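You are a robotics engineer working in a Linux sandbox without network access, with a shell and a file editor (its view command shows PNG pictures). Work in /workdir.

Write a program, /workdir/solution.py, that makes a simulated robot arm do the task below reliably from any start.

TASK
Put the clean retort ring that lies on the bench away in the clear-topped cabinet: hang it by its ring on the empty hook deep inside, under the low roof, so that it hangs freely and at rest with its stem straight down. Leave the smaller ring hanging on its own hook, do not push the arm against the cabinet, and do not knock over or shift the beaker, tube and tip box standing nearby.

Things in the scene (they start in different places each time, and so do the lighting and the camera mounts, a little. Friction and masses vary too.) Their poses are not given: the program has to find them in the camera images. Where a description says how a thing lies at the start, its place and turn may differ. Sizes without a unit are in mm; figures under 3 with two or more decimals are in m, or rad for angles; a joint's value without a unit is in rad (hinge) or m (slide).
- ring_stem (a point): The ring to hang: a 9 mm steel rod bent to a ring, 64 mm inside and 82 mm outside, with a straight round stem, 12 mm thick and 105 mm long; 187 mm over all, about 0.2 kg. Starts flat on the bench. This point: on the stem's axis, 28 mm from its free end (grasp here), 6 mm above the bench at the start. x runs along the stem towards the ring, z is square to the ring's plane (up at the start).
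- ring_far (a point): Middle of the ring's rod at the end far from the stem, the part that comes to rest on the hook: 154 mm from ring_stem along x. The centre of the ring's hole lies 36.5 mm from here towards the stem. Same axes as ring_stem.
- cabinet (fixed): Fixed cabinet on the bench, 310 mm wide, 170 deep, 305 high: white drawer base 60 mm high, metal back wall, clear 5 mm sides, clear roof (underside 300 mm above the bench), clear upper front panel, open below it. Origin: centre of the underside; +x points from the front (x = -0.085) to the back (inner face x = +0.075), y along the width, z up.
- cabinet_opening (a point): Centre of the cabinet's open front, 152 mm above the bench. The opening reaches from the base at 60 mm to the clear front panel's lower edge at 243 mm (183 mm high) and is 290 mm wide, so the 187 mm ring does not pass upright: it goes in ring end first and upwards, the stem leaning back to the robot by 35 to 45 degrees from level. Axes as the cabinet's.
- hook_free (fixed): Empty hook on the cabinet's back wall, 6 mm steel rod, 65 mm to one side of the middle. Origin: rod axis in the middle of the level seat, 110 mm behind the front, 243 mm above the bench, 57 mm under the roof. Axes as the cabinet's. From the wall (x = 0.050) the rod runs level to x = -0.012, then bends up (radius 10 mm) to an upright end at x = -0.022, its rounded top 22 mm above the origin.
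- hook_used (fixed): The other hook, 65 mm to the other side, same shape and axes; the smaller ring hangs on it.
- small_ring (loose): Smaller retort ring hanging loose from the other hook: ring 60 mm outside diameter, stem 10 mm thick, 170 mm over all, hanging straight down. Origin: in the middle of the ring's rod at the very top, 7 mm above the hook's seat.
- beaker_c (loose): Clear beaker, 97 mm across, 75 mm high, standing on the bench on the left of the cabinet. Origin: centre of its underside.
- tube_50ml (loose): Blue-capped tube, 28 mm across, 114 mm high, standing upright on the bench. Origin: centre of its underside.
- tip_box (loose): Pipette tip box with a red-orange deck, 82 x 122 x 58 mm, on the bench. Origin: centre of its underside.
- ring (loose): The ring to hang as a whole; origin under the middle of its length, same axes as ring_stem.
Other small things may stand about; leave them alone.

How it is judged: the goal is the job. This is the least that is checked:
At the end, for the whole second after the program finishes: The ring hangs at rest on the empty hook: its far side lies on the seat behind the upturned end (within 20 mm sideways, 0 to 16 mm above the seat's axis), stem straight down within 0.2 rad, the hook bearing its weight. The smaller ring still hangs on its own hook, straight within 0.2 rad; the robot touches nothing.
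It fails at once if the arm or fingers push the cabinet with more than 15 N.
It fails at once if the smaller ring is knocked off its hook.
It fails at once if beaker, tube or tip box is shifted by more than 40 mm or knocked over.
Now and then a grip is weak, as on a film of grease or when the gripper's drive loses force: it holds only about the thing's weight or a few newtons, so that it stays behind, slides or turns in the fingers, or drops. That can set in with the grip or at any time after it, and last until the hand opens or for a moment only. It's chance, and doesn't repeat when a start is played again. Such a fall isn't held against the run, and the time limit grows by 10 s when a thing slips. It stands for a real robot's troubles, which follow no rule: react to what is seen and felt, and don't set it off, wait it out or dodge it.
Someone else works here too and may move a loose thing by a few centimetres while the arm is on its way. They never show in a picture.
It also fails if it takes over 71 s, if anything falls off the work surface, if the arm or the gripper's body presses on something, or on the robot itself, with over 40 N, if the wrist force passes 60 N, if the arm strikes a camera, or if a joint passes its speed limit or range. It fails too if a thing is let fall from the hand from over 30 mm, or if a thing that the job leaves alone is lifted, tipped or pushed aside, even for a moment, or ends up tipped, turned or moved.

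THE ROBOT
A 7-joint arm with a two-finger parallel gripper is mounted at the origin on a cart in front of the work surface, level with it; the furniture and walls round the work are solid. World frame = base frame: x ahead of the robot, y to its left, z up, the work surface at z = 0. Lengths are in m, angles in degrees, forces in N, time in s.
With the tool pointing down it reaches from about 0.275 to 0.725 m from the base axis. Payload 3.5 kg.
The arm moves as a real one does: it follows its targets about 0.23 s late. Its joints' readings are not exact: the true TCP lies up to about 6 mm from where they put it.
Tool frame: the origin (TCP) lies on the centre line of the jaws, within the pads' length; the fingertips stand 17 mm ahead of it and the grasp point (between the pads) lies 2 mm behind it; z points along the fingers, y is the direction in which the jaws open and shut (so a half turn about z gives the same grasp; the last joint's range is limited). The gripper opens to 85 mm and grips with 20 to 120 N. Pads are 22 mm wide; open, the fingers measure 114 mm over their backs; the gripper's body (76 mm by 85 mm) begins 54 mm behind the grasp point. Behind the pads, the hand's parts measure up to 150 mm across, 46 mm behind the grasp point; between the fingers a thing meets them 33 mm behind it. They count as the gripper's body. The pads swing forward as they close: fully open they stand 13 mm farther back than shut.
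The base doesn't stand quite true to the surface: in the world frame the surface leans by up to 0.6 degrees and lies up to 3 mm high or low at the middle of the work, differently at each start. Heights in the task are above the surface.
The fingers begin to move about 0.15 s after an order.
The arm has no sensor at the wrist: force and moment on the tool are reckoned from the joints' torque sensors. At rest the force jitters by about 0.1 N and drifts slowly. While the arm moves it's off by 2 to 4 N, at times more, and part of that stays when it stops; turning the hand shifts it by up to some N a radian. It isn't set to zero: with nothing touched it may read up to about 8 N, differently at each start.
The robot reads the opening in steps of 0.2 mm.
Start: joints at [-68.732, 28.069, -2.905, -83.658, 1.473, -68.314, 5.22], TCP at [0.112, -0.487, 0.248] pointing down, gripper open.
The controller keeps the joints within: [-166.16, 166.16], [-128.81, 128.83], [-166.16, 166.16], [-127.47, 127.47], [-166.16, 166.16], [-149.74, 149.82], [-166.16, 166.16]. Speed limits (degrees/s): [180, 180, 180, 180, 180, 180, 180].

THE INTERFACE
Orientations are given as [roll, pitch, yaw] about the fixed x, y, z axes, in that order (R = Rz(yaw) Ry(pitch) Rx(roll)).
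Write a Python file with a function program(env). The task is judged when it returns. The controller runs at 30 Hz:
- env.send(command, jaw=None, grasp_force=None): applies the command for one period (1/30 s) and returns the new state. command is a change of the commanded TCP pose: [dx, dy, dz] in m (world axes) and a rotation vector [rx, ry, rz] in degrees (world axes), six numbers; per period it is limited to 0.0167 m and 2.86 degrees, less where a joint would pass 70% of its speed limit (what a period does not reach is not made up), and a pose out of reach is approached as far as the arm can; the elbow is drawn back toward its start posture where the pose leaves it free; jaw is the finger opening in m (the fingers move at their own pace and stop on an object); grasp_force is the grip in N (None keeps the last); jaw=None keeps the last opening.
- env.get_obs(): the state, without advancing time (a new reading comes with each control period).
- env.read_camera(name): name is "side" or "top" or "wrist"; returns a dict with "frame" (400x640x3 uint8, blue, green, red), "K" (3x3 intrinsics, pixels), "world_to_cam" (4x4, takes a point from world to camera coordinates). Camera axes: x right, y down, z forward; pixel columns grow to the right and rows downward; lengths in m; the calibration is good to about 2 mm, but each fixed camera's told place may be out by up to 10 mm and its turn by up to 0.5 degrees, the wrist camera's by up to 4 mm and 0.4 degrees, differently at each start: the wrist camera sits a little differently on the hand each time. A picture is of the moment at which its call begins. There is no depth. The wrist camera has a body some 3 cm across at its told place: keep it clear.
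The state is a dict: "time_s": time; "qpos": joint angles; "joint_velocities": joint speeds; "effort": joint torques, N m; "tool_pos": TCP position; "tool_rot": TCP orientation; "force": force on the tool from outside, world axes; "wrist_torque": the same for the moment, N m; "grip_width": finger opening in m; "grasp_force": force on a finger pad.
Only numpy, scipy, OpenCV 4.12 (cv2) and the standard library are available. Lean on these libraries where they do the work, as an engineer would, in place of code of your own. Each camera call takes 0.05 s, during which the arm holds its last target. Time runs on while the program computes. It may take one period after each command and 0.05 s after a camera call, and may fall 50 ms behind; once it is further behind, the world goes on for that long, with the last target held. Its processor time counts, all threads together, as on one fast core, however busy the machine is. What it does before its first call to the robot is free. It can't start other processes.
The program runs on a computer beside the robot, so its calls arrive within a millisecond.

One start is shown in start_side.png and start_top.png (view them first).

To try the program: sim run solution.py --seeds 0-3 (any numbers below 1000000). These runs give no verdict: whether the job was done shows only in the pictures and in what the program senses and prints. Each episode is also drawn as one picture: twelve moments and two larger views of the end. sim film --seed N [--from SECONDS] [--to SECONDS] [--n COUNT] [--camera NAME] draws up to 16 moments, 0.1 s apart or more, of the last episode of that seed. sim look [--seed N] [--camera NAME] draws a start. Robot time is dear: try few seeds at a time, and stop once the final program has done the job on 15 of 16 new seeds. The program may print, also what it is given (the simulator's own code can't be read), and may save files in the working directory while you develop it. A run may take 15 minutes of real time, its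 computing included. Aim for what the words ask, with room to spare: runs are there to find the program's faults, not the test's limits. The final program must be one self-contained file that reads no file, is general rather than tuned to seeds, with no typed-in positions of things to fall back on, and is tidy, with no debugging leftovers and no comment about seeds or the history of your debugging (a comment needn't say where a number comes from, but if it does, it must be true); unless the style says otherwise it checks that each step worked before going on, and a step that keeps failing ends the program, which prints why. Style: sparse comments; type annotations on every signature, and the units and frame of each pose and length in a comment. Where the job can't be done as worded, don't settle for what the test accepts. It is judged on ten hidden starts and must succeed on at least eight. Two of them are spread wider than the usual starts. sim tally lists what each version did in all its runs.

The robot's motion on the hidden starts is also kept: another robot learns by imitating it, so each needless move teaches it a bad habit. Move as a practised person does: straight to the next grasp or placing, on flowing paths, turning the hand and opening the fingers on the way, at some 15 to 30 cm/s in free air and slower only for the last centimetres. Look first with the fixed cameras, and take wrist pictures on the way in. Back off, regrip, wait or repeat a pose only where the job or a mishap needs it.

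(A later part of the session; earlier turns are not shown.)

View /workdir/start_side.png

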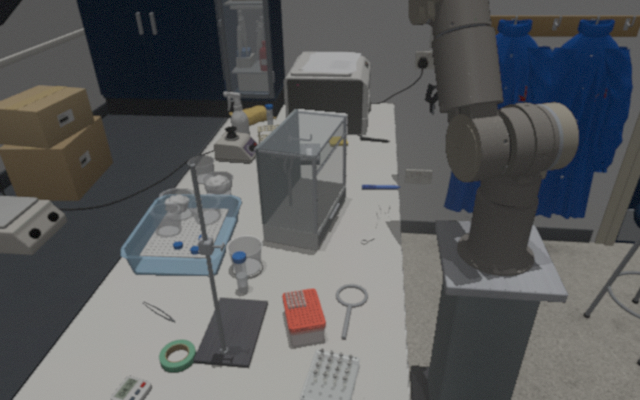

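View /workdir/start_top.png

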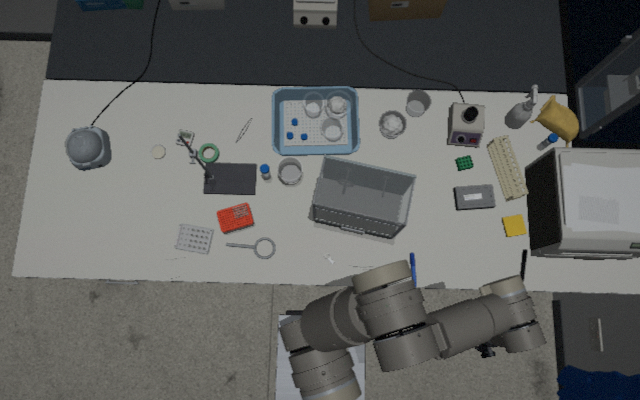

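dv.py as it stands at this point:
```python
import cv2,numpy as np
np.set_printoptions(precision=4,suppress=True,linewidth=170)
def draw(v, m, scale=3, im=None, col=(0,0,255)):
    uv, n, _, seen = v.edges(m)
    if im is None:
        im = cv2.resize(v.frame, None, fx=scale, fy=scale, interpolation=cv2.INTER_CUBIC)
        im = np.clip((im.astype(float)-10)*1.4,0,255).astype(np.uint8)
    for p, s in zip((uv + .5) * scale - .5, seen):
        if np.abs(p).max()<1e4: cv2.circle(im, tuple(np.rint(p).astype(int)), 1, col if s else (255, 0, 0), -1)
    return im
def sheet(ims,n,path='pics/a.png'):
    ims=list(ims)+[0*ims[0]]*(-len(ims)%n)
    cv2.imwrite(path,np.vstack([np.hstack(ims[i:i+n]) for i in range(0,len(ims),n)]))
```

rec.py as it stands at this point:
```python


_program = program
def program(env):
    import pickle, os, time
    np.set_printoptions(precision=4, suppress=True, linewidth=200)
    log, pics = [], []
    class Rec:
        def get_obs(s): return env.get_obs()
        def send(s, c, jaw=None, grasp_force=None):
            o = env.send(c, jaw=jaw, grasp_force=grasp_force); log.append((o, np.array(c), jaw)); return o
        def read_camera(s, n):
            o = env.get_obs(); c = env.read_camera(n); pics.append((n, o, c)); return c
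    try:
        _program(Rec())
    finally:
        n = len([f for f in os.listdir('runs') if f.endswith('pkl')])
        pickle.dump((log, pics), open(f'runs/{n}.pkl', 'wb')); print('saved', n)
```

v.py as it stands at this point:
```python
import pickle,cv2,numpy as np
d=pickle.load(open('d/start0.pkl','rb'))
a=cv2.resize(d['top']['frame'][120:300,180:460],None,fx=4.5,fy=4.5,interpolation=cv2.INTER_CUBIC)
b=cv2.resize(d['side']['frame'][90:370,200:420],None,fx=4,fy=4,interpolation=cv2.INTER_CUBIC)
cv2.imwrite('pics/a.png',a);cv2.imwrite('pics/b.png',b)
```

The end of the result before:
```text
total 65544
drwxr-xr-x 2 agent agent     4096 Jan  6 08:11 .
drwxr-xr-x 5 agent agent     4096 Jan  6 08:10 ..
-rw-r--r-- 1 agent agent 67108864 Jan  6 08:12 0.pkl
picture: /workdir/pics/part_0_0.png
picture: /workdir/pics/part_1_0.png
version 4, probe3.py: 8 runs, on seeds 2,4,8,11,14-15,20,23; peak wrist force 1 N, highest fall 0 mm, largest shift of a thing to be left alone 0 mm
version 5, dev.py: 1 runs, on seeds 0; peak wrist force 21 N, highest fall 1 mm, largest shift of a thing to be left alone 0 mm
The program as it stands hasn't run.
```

```bash
cd /workdir; cat > salv.py <<'E'
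import pickle,numpy as np,cv2
u=pickle._Unpickler(open('runs/0.pkl','rb'))
try:u.load()
except Exception as e:print(type(e))
M=list(u.memo.values())
log=[m for m in M if isinstance(m,tuple) and len(m)==3 and isinstance(m[0],dict) and 'qpos' in m[0]]
pics=[m for m in M if isinstance(m,tuple) and len(m)==3 and isinstance(m[0],str) and isinstance(m[2],dict)]
print(len(log),len(pics),pics[-1][1]['time_s'])
pics=[(n,o,dict(c,frame=cv2.imencode('.png',c['frame'])[1])) for n,o,c in pics]
pickle.dump((log,pics),open('runs/0.pkl','wb'))
E
python3 salv.py
sed -i "s/pickle.dump((log, pics)/pickle.dump((log, [(a, o, dict(c, frame=cv2.imencode('.png', c['frame'])[1])) for a, o, c in pics])/" rec.py
cat >> dv.py <<'E'
import pickle
def load(n):
    log,pics=pickle.load(open(f'runs/{n}.pkl','rb'))
    return log,[(a,o,dict(c,frame=cv2.imdecode(c['frame'],1))) for a,o,c in pics]
def label(im,t):
    im=im.copy();cv2.putText(im,str(t),(4,14),0,.5,(0,255,255),1);return im
E
python3 - <<'E'
from dv import *
log,pics=load(0)
for o,c,j in log:
    t=o['time_s']
    if 5.8<t<7.4 or 14.8<t<17.8: print('%.2f'%t,(o['tool_pos']*1e3).round(1),o['force'].round(1),o['wrist_torque'].round(2),o['grip_width'],round(o['grasp_force']),o['qpos'].round(0))
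sheet([label(c['frame'],round(o['time_s'],2)) for a,o,c in pics if a=='wrist' and 4.5<o['time_s']<17.3][:18:1][:5]+[label(c['frame'],round(o['time_s'],2)) for a,o,c in pics if a=='wrist' and 7.3<o['time_s']<17.3][::2],3)
sheet([label(cv2.resize(c['frame'][100:220,270:400],None,fx=2.4,fy=2.4,interpolation=cv2.INTER_CUBIC)*1,round(o['time_s'],2)) for a,o,c in pics if a=='side' and o['time_s']>1][:30],6,'pics/b.png')
E
```

View /workdir/pics/a.png

View /workdir/pics/b.png

```text
<class 'EOFError'>
618 86 22.1583
5.81 [547.2 198.6  34.4] [-4.2  3.4 -8.4] [0.58 1.5  0.29] 0.03403 0 [  28.   47.    6. -101.  -36.  -31.   93.]
5.84 [547.7 198.   33.2] [-3.6  3.1 -8.2] [0.59 1.41 0.28] 0.03403 0 [  28.   47.    5. -100.  -36.  -31.   92.]
5.88 [548.  197.6  32. ] [-3.3  3.1 -8.3] [0.57 1.35 0.27] 0.03403 0 [  28.   47.    5. -100.  -35.  -30.   92.]
5.91 [548.3 197.3  31.1] [-3.6  2.6 -8. ] [0.46 1.35 0.22] 0.03403 0 [  29.   47.    5. -100.  -35.  -30.   92.]
5.94 [548.4 197.1  30.3] [-3.4  2.1 -8.5] [0.38 1.34 0.19] 0.03403 0 [  29.   47.    5. -100.  -35.  -30.   92.]
5.97 [548.6 197.   29.7] [-3.6  2.2 -7.9] [0.4  1.33 0.2 ] 0.03403 0 [  29.   47.    4. -100.  -35.  -30.   92.]
6.01 [548.7 196.9  29.2] [-3.5  2.7 -8.2] [0.48 1.36 0.23] 0.03403 0 [  29.   48.    4. -100.  -34.  -30.   91.]
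6.04 [548.9 196.9  28.8] [-3.8  2.6 -8. ] [0.49 1.4  0.24] 0.03403 0 [  29.   48.    4. -100.  -34.  -30.   91.]
6.08 [549.1 197.   28.5] [-3.7  3.  -8.2] [0.53 1.4  0.27] 0.03403 0 [  29.   48.    4. -100.  -34.  -30.   91.]
6.11 [549.2 197.   28.1] [-3.8  3.2 -8.4] [0.56 1.44 0.28] 0.03403 0 [ 29.  48.   4. -99. -34. -30.  91.]
6.14 [549.2 197.   27.6] [-3.6  2.9 -8.4] [0.51 1.4  0.24] 0.03403 0 [ 30.  48.   3. -99. -33. -30.  91.]
6.17 [549.3 197.   27.1] [-3.4  3.1 -8.2] [0.54 1.34 0.26] 0.03403 0 [ 30.  48.   3. -99. -33. -30.  90.]
6.21 [549.3 197.   26.6] [-3.1  2.5 -8.4] [0.44 1.3  0.23] 0.03403 0 [ 30.  48.   3. -99. -33. -29.  90.]
6.24 [549.2 196.9  26.1] [-3.4  2.5 -8.7] [0.42 1.36 0.22] 0.03403 0 [ 30.  48.   3. -99. -33. -29.  90.]
6.28 [549.2 196.9  25.5] [-3.1  2.7 -8.6] [0.47 1.34 0.24] 0.03403 0 [ 30.  49.   3. -99. -32. -29.  90.]
6.31 [549.2 196.9  25. ] [-3.3  2.9 -8.5] [0.52 1.34 0.26] 0.03403 0 [ 30.  49.   2. -99. -32. -29.  90.]
6.34 [549.2 196.9  24.5] [-2.9  3.1 -8.5] [0.54 1.28 0.26] 0.03403 0 [ 31.  49.   2. -99. -32. -29.  89.]
6.38 [549.2 196.8  24. ] [-2.7  3.  -8.2] [0.53 1.21 0.25] 0.03403 0 [ 31.  49.   2. -99. -32. -29.  89.]
6.41 [549.2 196.8  23.4] [-2.9  2.6 -8. ] [0.47 1.24 0.23] 0.03403 0 [ 31.  49.   2. -98. -31. -29.  89.]
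6.44 [549.2 196.8  23. ] [-3.6  2.9 -5.4] [0.52 1.21 0.24] 0.03403 1 [ 31.  49.   2. -98. -31. -29.  89.]
6.47 [549.4 196.8  22.7] [-6.5  3.4  0.3] [0.55 1.58 0.23] 0.03403 4 [ 31.  49.   1. -98. -31. -29.  89.]
6.51 [549.5 196.8  22.6] [-9.3  3.3  5.3] [0.5 1.9 0.2] 0.03403 6 [ 31.  49.   1. -98. -31. -29.  88.]
6.54 [549.5 196.9  22.4] [-12.2   3.5  11.9] [0.39 2.21 0.15] 0.03403 10 [ 31.  49.   1. -98. -30. -29.  88.]
6.58 [549.5 196.9  22.3] [-12.9   3.6  14.1] [0.35 2.27 0.14] 0.03403 11 [ 32.  50.   1. -98. -30. -29.  88.]
6.61 [549.5 196.9  22.4] [-11.    2.8   9.2] [0.27 2.09 0.13] 0.03403 9 [ 32.  50.   1. -98. -30. -29.  88.]
6.64 [549.5 196.9  22.6] [-8.7  2.4  2.4] [0.31 1.93 0.17] 0.03403 5 [ 32.  50.   1. -98. -29. -29.  88.]
6.67 [549.4 196.9  22.8] [-6.8  2.2 -2.8] [0.34 1.77 0.19] 0.03403 3 [ 32.  50.   0. -98. -29. -29.  87.]
6.71 [549.4 197.   23. ] [-4.4  2.3 -6.8] [0.38 1.44 0.22] 0.03403 1 [ 32.  50.   0. -98. -29. -29.  87.]
6.74 [549.6 197.2  23.3] [-3.6  3.2 -8.4] [0.56 1.4  0.27] 0.03403 0 [ 32.  50.   0. -97. -29. -29.  87.]
6.78 [549.6 197.4  23.6] [-3.8  3.1 -8.6] [0.55 1.45 0.27] 0.032536 0 [ 32.  50.   0. -97. -28. -29.  87.]
6.81 [549.6 197.4  23.9] [-4.2  3.  -8.9] [0.54 1.51 0.27] 0.028054 0 [ 32.  50.  -0. -97. -28. -29.  87.]
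6.84 [549.5 197.4  24. ] [-4.1  3.2 -9.2] [0.53 1.53 0.28] 0.02324 0 [ 32.  50.  -0. -97. -28. -29.  86.]
6.88 [549.5 197.2  24.1] [-4.2  3.4 -9. ] [0.6  1.53 0.29] 0.01826 0 [ 32.  50.  -0. -97. -28. -29.  86.]
6.91 [549.5 197.1  24.2] [-4.1  3.5 -8.7] [0.62 1.48 0.3 ] 0.01328 0 [ 33.  50.  -1. -97. -27. -29.  86.]
6.94 [549.4 197.   24.4] [-8.7  4.9 -0.5] [0.7  2.1  0.25] 0.008964 66 [ 33.  50.  -1. -97. -27. -29.  86.]
6.97 [549.4 197.1  24.6] [-4.3  3.5 -9. ] [0.56 1.59 0.32] 0.00747 98 [ 33.  50.  -1. -97. -27. -29.  86.]
7.01 [549.4 197.1  24.5] [-7.   4.4 -1.9] [0.62 1.81 0.28] 0.00747 99 [ 33.  50.  -1. -97. -27. -29.  85.]
7.04 [549.4 197.1  24.6] [-5.2  4.1 -7.7] [0.68 1.68 0.32] 0.00747 98 [ 33.  50.  -1. -97. -27. -29.  85.]
7.08 [549.4 197.1  24.6] [-5.4  3.9 -5.6] [0.59 1.63 0.31] 0.00747 98 [ 33.  50.  -1. -97. -26. -29.  85.]
7.11 [549.4 197.1  24.6] [-5.5  4.2 -6.1] [0.68 1.64 0.32] 0.00747 98 [ 33.  50.  -1. -96. -26. -29.  85.]
7.14 [549.4 197.1  24.6] [-5.4  4.4 -6. ] [0.71 1.64 0.32] 0.00747 98 [ 33.  50.  -1. -96. -26. -29.  85.]
7.22 [549.4 197.1  24.6] [-5.2  4.6 -6. ] [0.76 1.59 0.33] 0.00747 98 [ 33.  50.  -2. -96. -25. -29.  84.]
7.31 [549.4 197.1  24.6] [-4.8  4.7 -6.4] [0.78 1.56 0.36] 0.00747 98 [ 34.  50.  -2. -96. -25. -29.  84.]
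7.34 [549.4 197.1  24.6] [-4.3  4.4 -7.4] [0.75 1.49 0.36] 0.00747 98 [ 34.  50.  -2. -96. -25. -29.  84.]
7.38 [549.4 197.   24.6] [-3.4  4.2 -8.5] [0.7  1.38 0.34] 0.00747 98 [ 34.  50.  -2. -96. -25. -29.  84.]
14.81 [ 464.9 -272.5  175.3] [ 6.  -9.8 -4.8] [-1.13 -0.07 -0.06] 0.00747 98 [ -17.   28.  -14. -105.   27.  -22.  150.]
14.84 [ 464.9 -272.5  174.9] [  5.8 -10.   -5. ] [-1.12 -0.08 -0.07] 0.00747 98 [ -17.   28.  -14. -106.   27.  -22.  150.]
14.88 [ 465.  -272.4  174.5] [  6.1 -10.2  -4.9] [-1.17 -0.13 -0.06] 0.00747 98 [ -17.   28.  -14. -106.   27.  -22.  150.]
14.91 [ 465.  -272.4  174.1] [  6.1 -10.3  -5. ] [-1.19 -0.11 -0.07] 0.00747 98 [ -17.   28.  -14. -106.   27.  -22.  150.]
14.94 [ 465.1 -272.4  173.7] [  6.2 -10.1  -5.1] [-1.12 -0.12 -0.03] 0.00747 98 [ -17.   28.  -14. -106.   27.  -22.  150.]
14.97 [ 465.2 -272.4  173.3] [ 6.  -9.9 -5.1] [-1.11 -0.09 -0.05] 0.00747 98 [ -17.   28.  -14. -106.   27.  -22.  150.]
15.01 [ 465.2 -272.3  172.9] [ 5.8 -9.7 -4.9] [-1.09 -0.08 -0.04] 0.00747 98 [ -17.   28.  -14. -106.   27.  -22.  150.]
15.04 [ 465.3 -272.3  172.6] [ 5.7 -9.9 -4.8] [-1.13 -0.05 -0.06] 0.00747 98 [ -17.   28.  -14. -106.   27.  -22.  150.]
15.07 [ 465.3 -272.4  172.2] [  5.7 -10.2  -4.5] [-1.19 -0.06 -0.08] 0.00747 98 [ -17.   28.  -13. -106.   27.  -22.  150.]
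15.11 [ 465.3 -272.5  171.9] [  5.6 -10.1  -4.4] [-1.18 -0.03 -0.08] 0.00747 98 [ -17.   28.  -13. -106.   27.  -21.  150.]
15.14 [ 465.3 -272.5  171.6] [  5.1 -10.   -4.5] [-1.17  0.03 -0.11] 0.00747 98 [ -17.   28.  -13. -106.   27.  -21.  150.]
15.18 [ 465.4 -272.6  171.2] [  5.2 -10.2  -4.3] [-1.2   0.02 -0.12] 0.00747 98 [ -17.   28.  -13. -106.   27.  -21.  150.]
15.21 [ 465.4 -272.6  170.9] [  5.3 -10.3  -3.9] [-1.26 -0.04 -0.11] 0.00747 98 [ -17.   28.  -13. -106.   27.  -21.  150.]
15.24 [ 465.4 -272.6  170.5] [  5.6 -10.1  -3.9] [-1.21 -0.06 -0.11] 0.00747 98 [ -17.   28.  -13. -106.   27.  -21.  150.]
15.28 [ 465.4 -272.7  169.9] [  5.7 -10.3  -4.1] [-1.22 -0.06 -0.09] 0.00747 98 [ -18.   28.  -13. -106.   27.  -21.  150.]
15.31 [ 465.3 -272.6  169.2] [  6.  -10.7  -4.3] [-1.29 -0.11 -0.08] 0.00747 98 [ -18.   28.  -13. -106.   27.  -21.  150.]
15.34 [ 465.3 -272.6  168.5] [  5.7 -10.3  -4.6] [-1.21 -0.08 -0.09] 0.00747 98 [ -18.   28.  -13. -106.   27.  -21.  150.]
15.38 [ 465.2 -272.6  167.9] [  5.7 -10.7  -4.8] [-1.25 -0.04 -0.1 ] 0.00747 98 [ -18.   28.  -13. -106.   27.  -21.  150.]
15.41 [ 465.2 -272.6  167.3] [  5.4 -10.5  -5. ] [-1.19  0.02 -0.11] 0.00747 98 [ -18.   28.  -12. -107.   27.  -21.  150.]
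15.44 [ 465.1 -272.6  166.7] [  5.4 -10.4  -5. ] [-1.2 -0.  -0.1] 0.00747 98 [ -18.   28.  -12. -107.   27.  -21.  150.]
15.47 [ 465.1 -272.6  166.1] [  5.1 -10.4  -4.9] [-1.21  0.05 -0.13] 0.00747 98 [ -18.   28.  -12. -107.   27.  -20.  150.]
15.51 [ 465.1 -272.6  165.5] [  5.2 -10.4  -4.8] [-1.2   0.04 -0.11] 0.00747 98 [ -18.   28.  -12. -107.   27.  -20.  150.]
15.54 [ 465.1 -272.6  165. ] [  5.2 -10.8  -4.9] [-1.25  0.04 -0.13] 0.00747 98 [ -18.   29.  -12. -107.   27.  -20.  150.]
15.57 [ 465.1 -272.6  164.5] [  5.7 -11.   -4.9] [-1.27 -0.04 -0.12] 0.00747 98 [ -18.   29.  -12. -107.   27.  -20.  150.]
15.61 [ 465.  -272.6  163.9] [  6.  -10.5  -4.7] [-1.21 -0.11 -0.06] 0.00747 98 [ -18.   29.  -12. -107.   27.  -20.  150.]
15.64 [ 465.  -272.6  163.4] [  6.8 -10.2  -5.2] [-1.14 -0.21 -0.  ] 0.00747 98 [ -18.   29.  -12. -107.   27.  -20.  150.]
15.68 [ 465.  -272.6  162.9] [  6.7 -10.1  -5.1] [-1.11 -0.18 -0.  ] 0.00747 98 [ -18.   29.  -12. -107.   27.  -20.  150.]
15.71 [ 465.  -272.6  162.4] [ 7.2 -9.6 -4.6] [-1.1  -0.28  0.05] 0.00747 98 [ -18.   29.  -12. -107.   27.  -20.  150.]
15.74 [ 465.1 -272.6  161.9] [ 7.3 -9.8 -4.3] [-1.15 -0.4   0.03] 0.00747 98 [ -18.   29.  -12. -107.   27.  -20.  150.]
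15.78 [ 465.2 -272.7  161.6] [ 7.3 -9.6 -4.3] [-1.12 -0.45  0.04] 0.00747 98 [ -19.   29.  -12. -107.   27.  -20.  150.]
15.81 [ 465.4 -272.8  161.2] [ 7.3 -9.8 -3.9] [-1.13 -0.49  0.02] 0.00747 98 [ -19.   29.  -11. -107.   27.  -20.  150.]
15.84 [ 465.5 -272.9  160.8] [ 7.  -9.9 -3.3] [-1.23 -0.52 -0.04] 0.00747 98 [ -19.   29.  -11. -107.   27.  -19.  150.]
15.88 [ 465.6 -273.   160.4] [ 7.1 -9.6 -2.7] [-1.2  -0.61 -0.01] 0.00747 98 [ -19.   29.  -11. -107.   27.  -19.  150.]
15.91 [ 465.7 -273.   160. ] [ 7.1 -9.4 -2.4] [-1.22 -0.69 -0.02] 0.00747 98 [ -19.   29.  -11. -107.   27.  -19.  150.]
15.94 [ 465.8 -273.1  159.6] [ 7.8 -9.1 -2. ] [-1.19 -0.87  0.03] 0.00747 98 [ -19.   29.  -11. -107.   27.  -19.  150.]
15.97 [ 465.9 -273.2  159.1] [ 8.  -9.1 -1.5] [-1.21 -0.98  0.01] 0.00747 99 [ -19.   29.  -11. -107.   27.  -19.  150.]
16.11 [ 465.7 -273.1  158.2] [ 7.5 -9.4 -1.1] [-1.27 -0.98 -0.06] 0.00747 99 [ -19.   29.  -11. -107.   27.  -19.  150.]
16.14 [ 465.6 -273.2  158.2] [ 7.7 -9.3 -0.9] [-1.28 -1.03 -0.02] 0.00747 99 [ -19.   29.  -11. -107.   27.  -19.  150.]
16.18 [ 465.6 -273.2  158.1] [ 8.5 -9.7 -0.7] [-1.32 -1.2   0.02] 0.00747 99 [ -19.   29.  -11. -107.   27.  -19.  150.]
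16.21 [ 465.5 -273.2  158.1] [ 8.4 -9.9 -0.5] [-1.35 -1.17 -0.1 ] 0.00747 99 [ -19.   29.  -11. -108.   27.  -19.  150.]
16.24 [ 465.5 -273.3  158. ] [ 7.3 -9.9 -0.3] [-1.32 -0.95 -0.15] 0.00747 98 [ -19.   29.  -11. -108.   27.  -19.  149.]
16.27 [ 465.8 -273.6  157.6] [ 7.  -9.6 -0.7] [-1.24 -0.85 -0.08] 0.00747 98 [ -20.   29.  -10. -108.   27.  -18.  149.]
16.31 [ 466.4 -273.6  156.8] [  6.2 -10.4  -1. ] [-1.36 -0.71 -0.24] 0.00747 98 [ -20.   28.  -10. -108.   27.  -17.  148.]
16.34 [ 467.1 -273.5  155.9] [  5.7 -10.8  -0. ] [-1.47 -0.66 -0.38] 0.00747 98 [ -21.   28.   -9. -109.   28.  -17.  148.]
16.38 [ 467.9 -273.5  154.9] [  5.6 -10.8  -0.3] [-1.44 -0.66 -0.41] 0.00747 98 [ -21.   28.   -8. -109.   28.  -16.  147.]
16.41 [ 468.7 -273.7  153.9] [  6.4 -10.8  -1.3] [-1.35 -0.73 -0.39] 0.00747 98 [ -22.   28.   -8. -110.   29.  -15.  146.]
16.44 [ 469.5 -273.9  152.7] [  6.8 -10.6  -1.1] [-1.31 -0.78 -0.35] 0.00747 98 [ -23.   28.   -7. -111.   30.  -14.  145.]
16.48 [ 470.4 -274.2  151.6] [  7.7 -10.3  -1. ] [-1.28 -0.91 -0.28] 0.00747 98 [ -24.   28.   -6. -111.   30.  -13.  145.]
16.51 [ 471.3 -274.5  150.4] [  7.6 -10.3  -1.5] [-1.22 -0.83 -0.31] 0.00747 98 [ -25.   27.   -4. -112.   31.  -12.  144.]
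16.54 [ 472.3 -274.8  149.1] [  7.4 -10.3  -0.9] [-1.23 -0.83 -0.3 ] 0.00747 98 [ -26.   27.   -3. -113.   32.  -11.  142.]
16.57 [ 473.3 -275.1  147.9] [  7.  -10.8  -1. ] [-1.31 -0.75 -0.39] 0.00747 98 [ -27.   27.   -2. -113.   32.  -10.  141.]
16.61 [ 474.3 -275.4  146.6] [  6.4 -10.   -1.1] [-1.18 -0.62 -0.39] 0.00747 98 [ -28.   26.   -0. -114.   33.   -8.  140.]
16.64 [ 475.4 -275.7  145.4] [ 5.1 -9.4 -1.1] [-1.08 -0.44 -0.44] 0.00747 98 [ -30.   26.    2. -115.   34.   -7.  139.]
16.68 [ 476.5 -276.   144.1] [  5.5 -10.4  -1. ] [-1.2  -0.47 -0.48] 0.00747 98 [ -31.   26.    4. -116.   35.   -6.  138.]
16.71 [ 477.6 -276.3  142.8] [ 5.1 -9.6 -1.2] [-1.08 -0.36 -0.45] 0.00747 98 [ -33.   25.    6. -117.   35.   -5.  137.]
16.74 [ 478.7 -276.7  141.6] [ 5.2 -9.6 -0.9] [-1.08 -0.38 -0.43] 0.00747 98 [ -35.   25.    8. -118.   36.   -3.  136.]
16.77 [ 479.9 -277.   140.3] [  5.9 -10.4  -1.5] [-1.14 -0.47 -0.44] 0.00747 98 [ -37.   25.   10. -119.   37.   -2.  135.]
16.81 [ 481.  -277.3  139.1] [  6.  -10.5  -1.4] [-1.19 -0.5  -0.48] 0.00747 98 [ -39.   25.   13. -120.   37.   -0.  134.]
16.84 [ 482.  -277.5  138. ] [  6.4 -10.6   0.1] [-1.25 -0.63 -0.5 ] 0.00747 98 [ -41.   24.   15. -121.   38.    1.  133.]
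16.88 [ 482.9 -277.8  137. ] [  6.8 -11.3   0.7] [-1.4  -0.75 -0.55] 0.00747 98 [ -43.   24.   18. -122.   38.    2.  133.]
16.91 [ 483.7 -278.   136.2] [  6.8 -12.1   0.4] [-1.45 -0.72 -0.64] 0.00747 98 [ -45.   24.   20. -123.   38.    4.  132.]
16.94 [ 484.3 -278.4  135.5] [  6.7 -12.1  -0.1] [-1.43 -0.68 -0.63] 0.00747 98 [ -47.   24.   23. -124.   39.    5.  131.]
16.98 [ 484.8 -278.7  134.9] [  6.4 -12.    0.3] [-1.43 -0.65 -0.63] 0.00747 98 [ -49.   23.   24. -124.   39.    6.  131.]
17.01 [ 485.1 -278.9  134.5] [  6.7 -12.2   0.5] [-1.49 -0.65 -0.61] 0.00747 98 [ -50.   23.   26. -125.   40.    7.  130.]
17.04 [ 485.3 -279.1  134.3] [  6.2 -10.9   0.5] [-1.31 -0.53 -0.51] 0.00747 98 [ -51.   23.   27. -126.   40.    7.  130.]
17.07 [ 485.3 -279.4  134.2] [ 6.3 -9.8  0.1] [-1.19 -0.44 -0.36] 0.00747 98 [ -52.   23.   28. -126.   40.    8.  129.]
17.11 [ 485.2 -279.8  134.2] [ 5.9 -9.7 -0.5] [-1.12 -0.24 -0.32] 0.00747 98 [ -52.   23.   29. -126.   40.    8.  129.]
17.14 [ 485.  -280.1  134.2] [ 5.5 -9.2 -1.3] [-1.03 -0.08 -0.28] 0.00747 98 [ -53.   23.   29. -126.   41.    8.  129.]
17.18 [ 484.9 -280.4  134.3] [ 5.  -9.2 -2.3] [-0.96  0.12 -0.28] 0.00747 98 [ -53.   23.   30. -126.   41.    8.  129.]
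17.21 [ 484.9 -280.6  134.4] [ 4.7 -8.8 -3. ] [-0.86  0.24 -0.27] 0.00747 98 [ -53.   23.   30. -127.   41.    8.  128.]
17.24 [ 485.2 -280.7  134.7] [ 4.7 -9.4 -3.3] [-0.91  0.32 -0.35] 0.00747 98 [ -53.   23.   30. -127.   41.    9.  128.]
17.27 [ 485.5 -280.9  135. ] [ 5.4 -9.9 -3.7] [-0.93  0.3  -0.34] 0.00747 98 [ -54.   23.   30. -127.   41.    9.  128.]
17.41 [ 486.9 -280.6  135.9] [  5.3 -10.5  -4.1] [-1.    0.39 -0.41] 0.00747 98 [ -54.   23.   31. -127.   41.    9.  128.]
17.49 [ 487.3 -280.4  136.1] [  4.7 -11.2  -4.4] [-1.04  0.48 -0.5 ] 0.00747 98 [ -54.   23.   31. -127.   41.    9.  128.]
17.57 [ 487.5 -280.6  136.2] [  4.3 -11.1  -2.9] [-1.13  0.14 -0.52] 0.013446 0 [ -54.   23.   31. -127.   41.    9.  128.]
17.66 [ 487.9 -280.9  136.6] [  3.9 -10.8  -3.1] [-1.05  0.26 -0.53] 0.02573 0 [ -54.   23.   31. -127.   41.    9.  128.]
17.74 [ 488.  -281.   136.6] [  3.8 -10.5  -2.9] [-1.01  0.27 -0.52] 0.03818 0 [ -54.   23.   31. -127.   41.    9.  128.]
```

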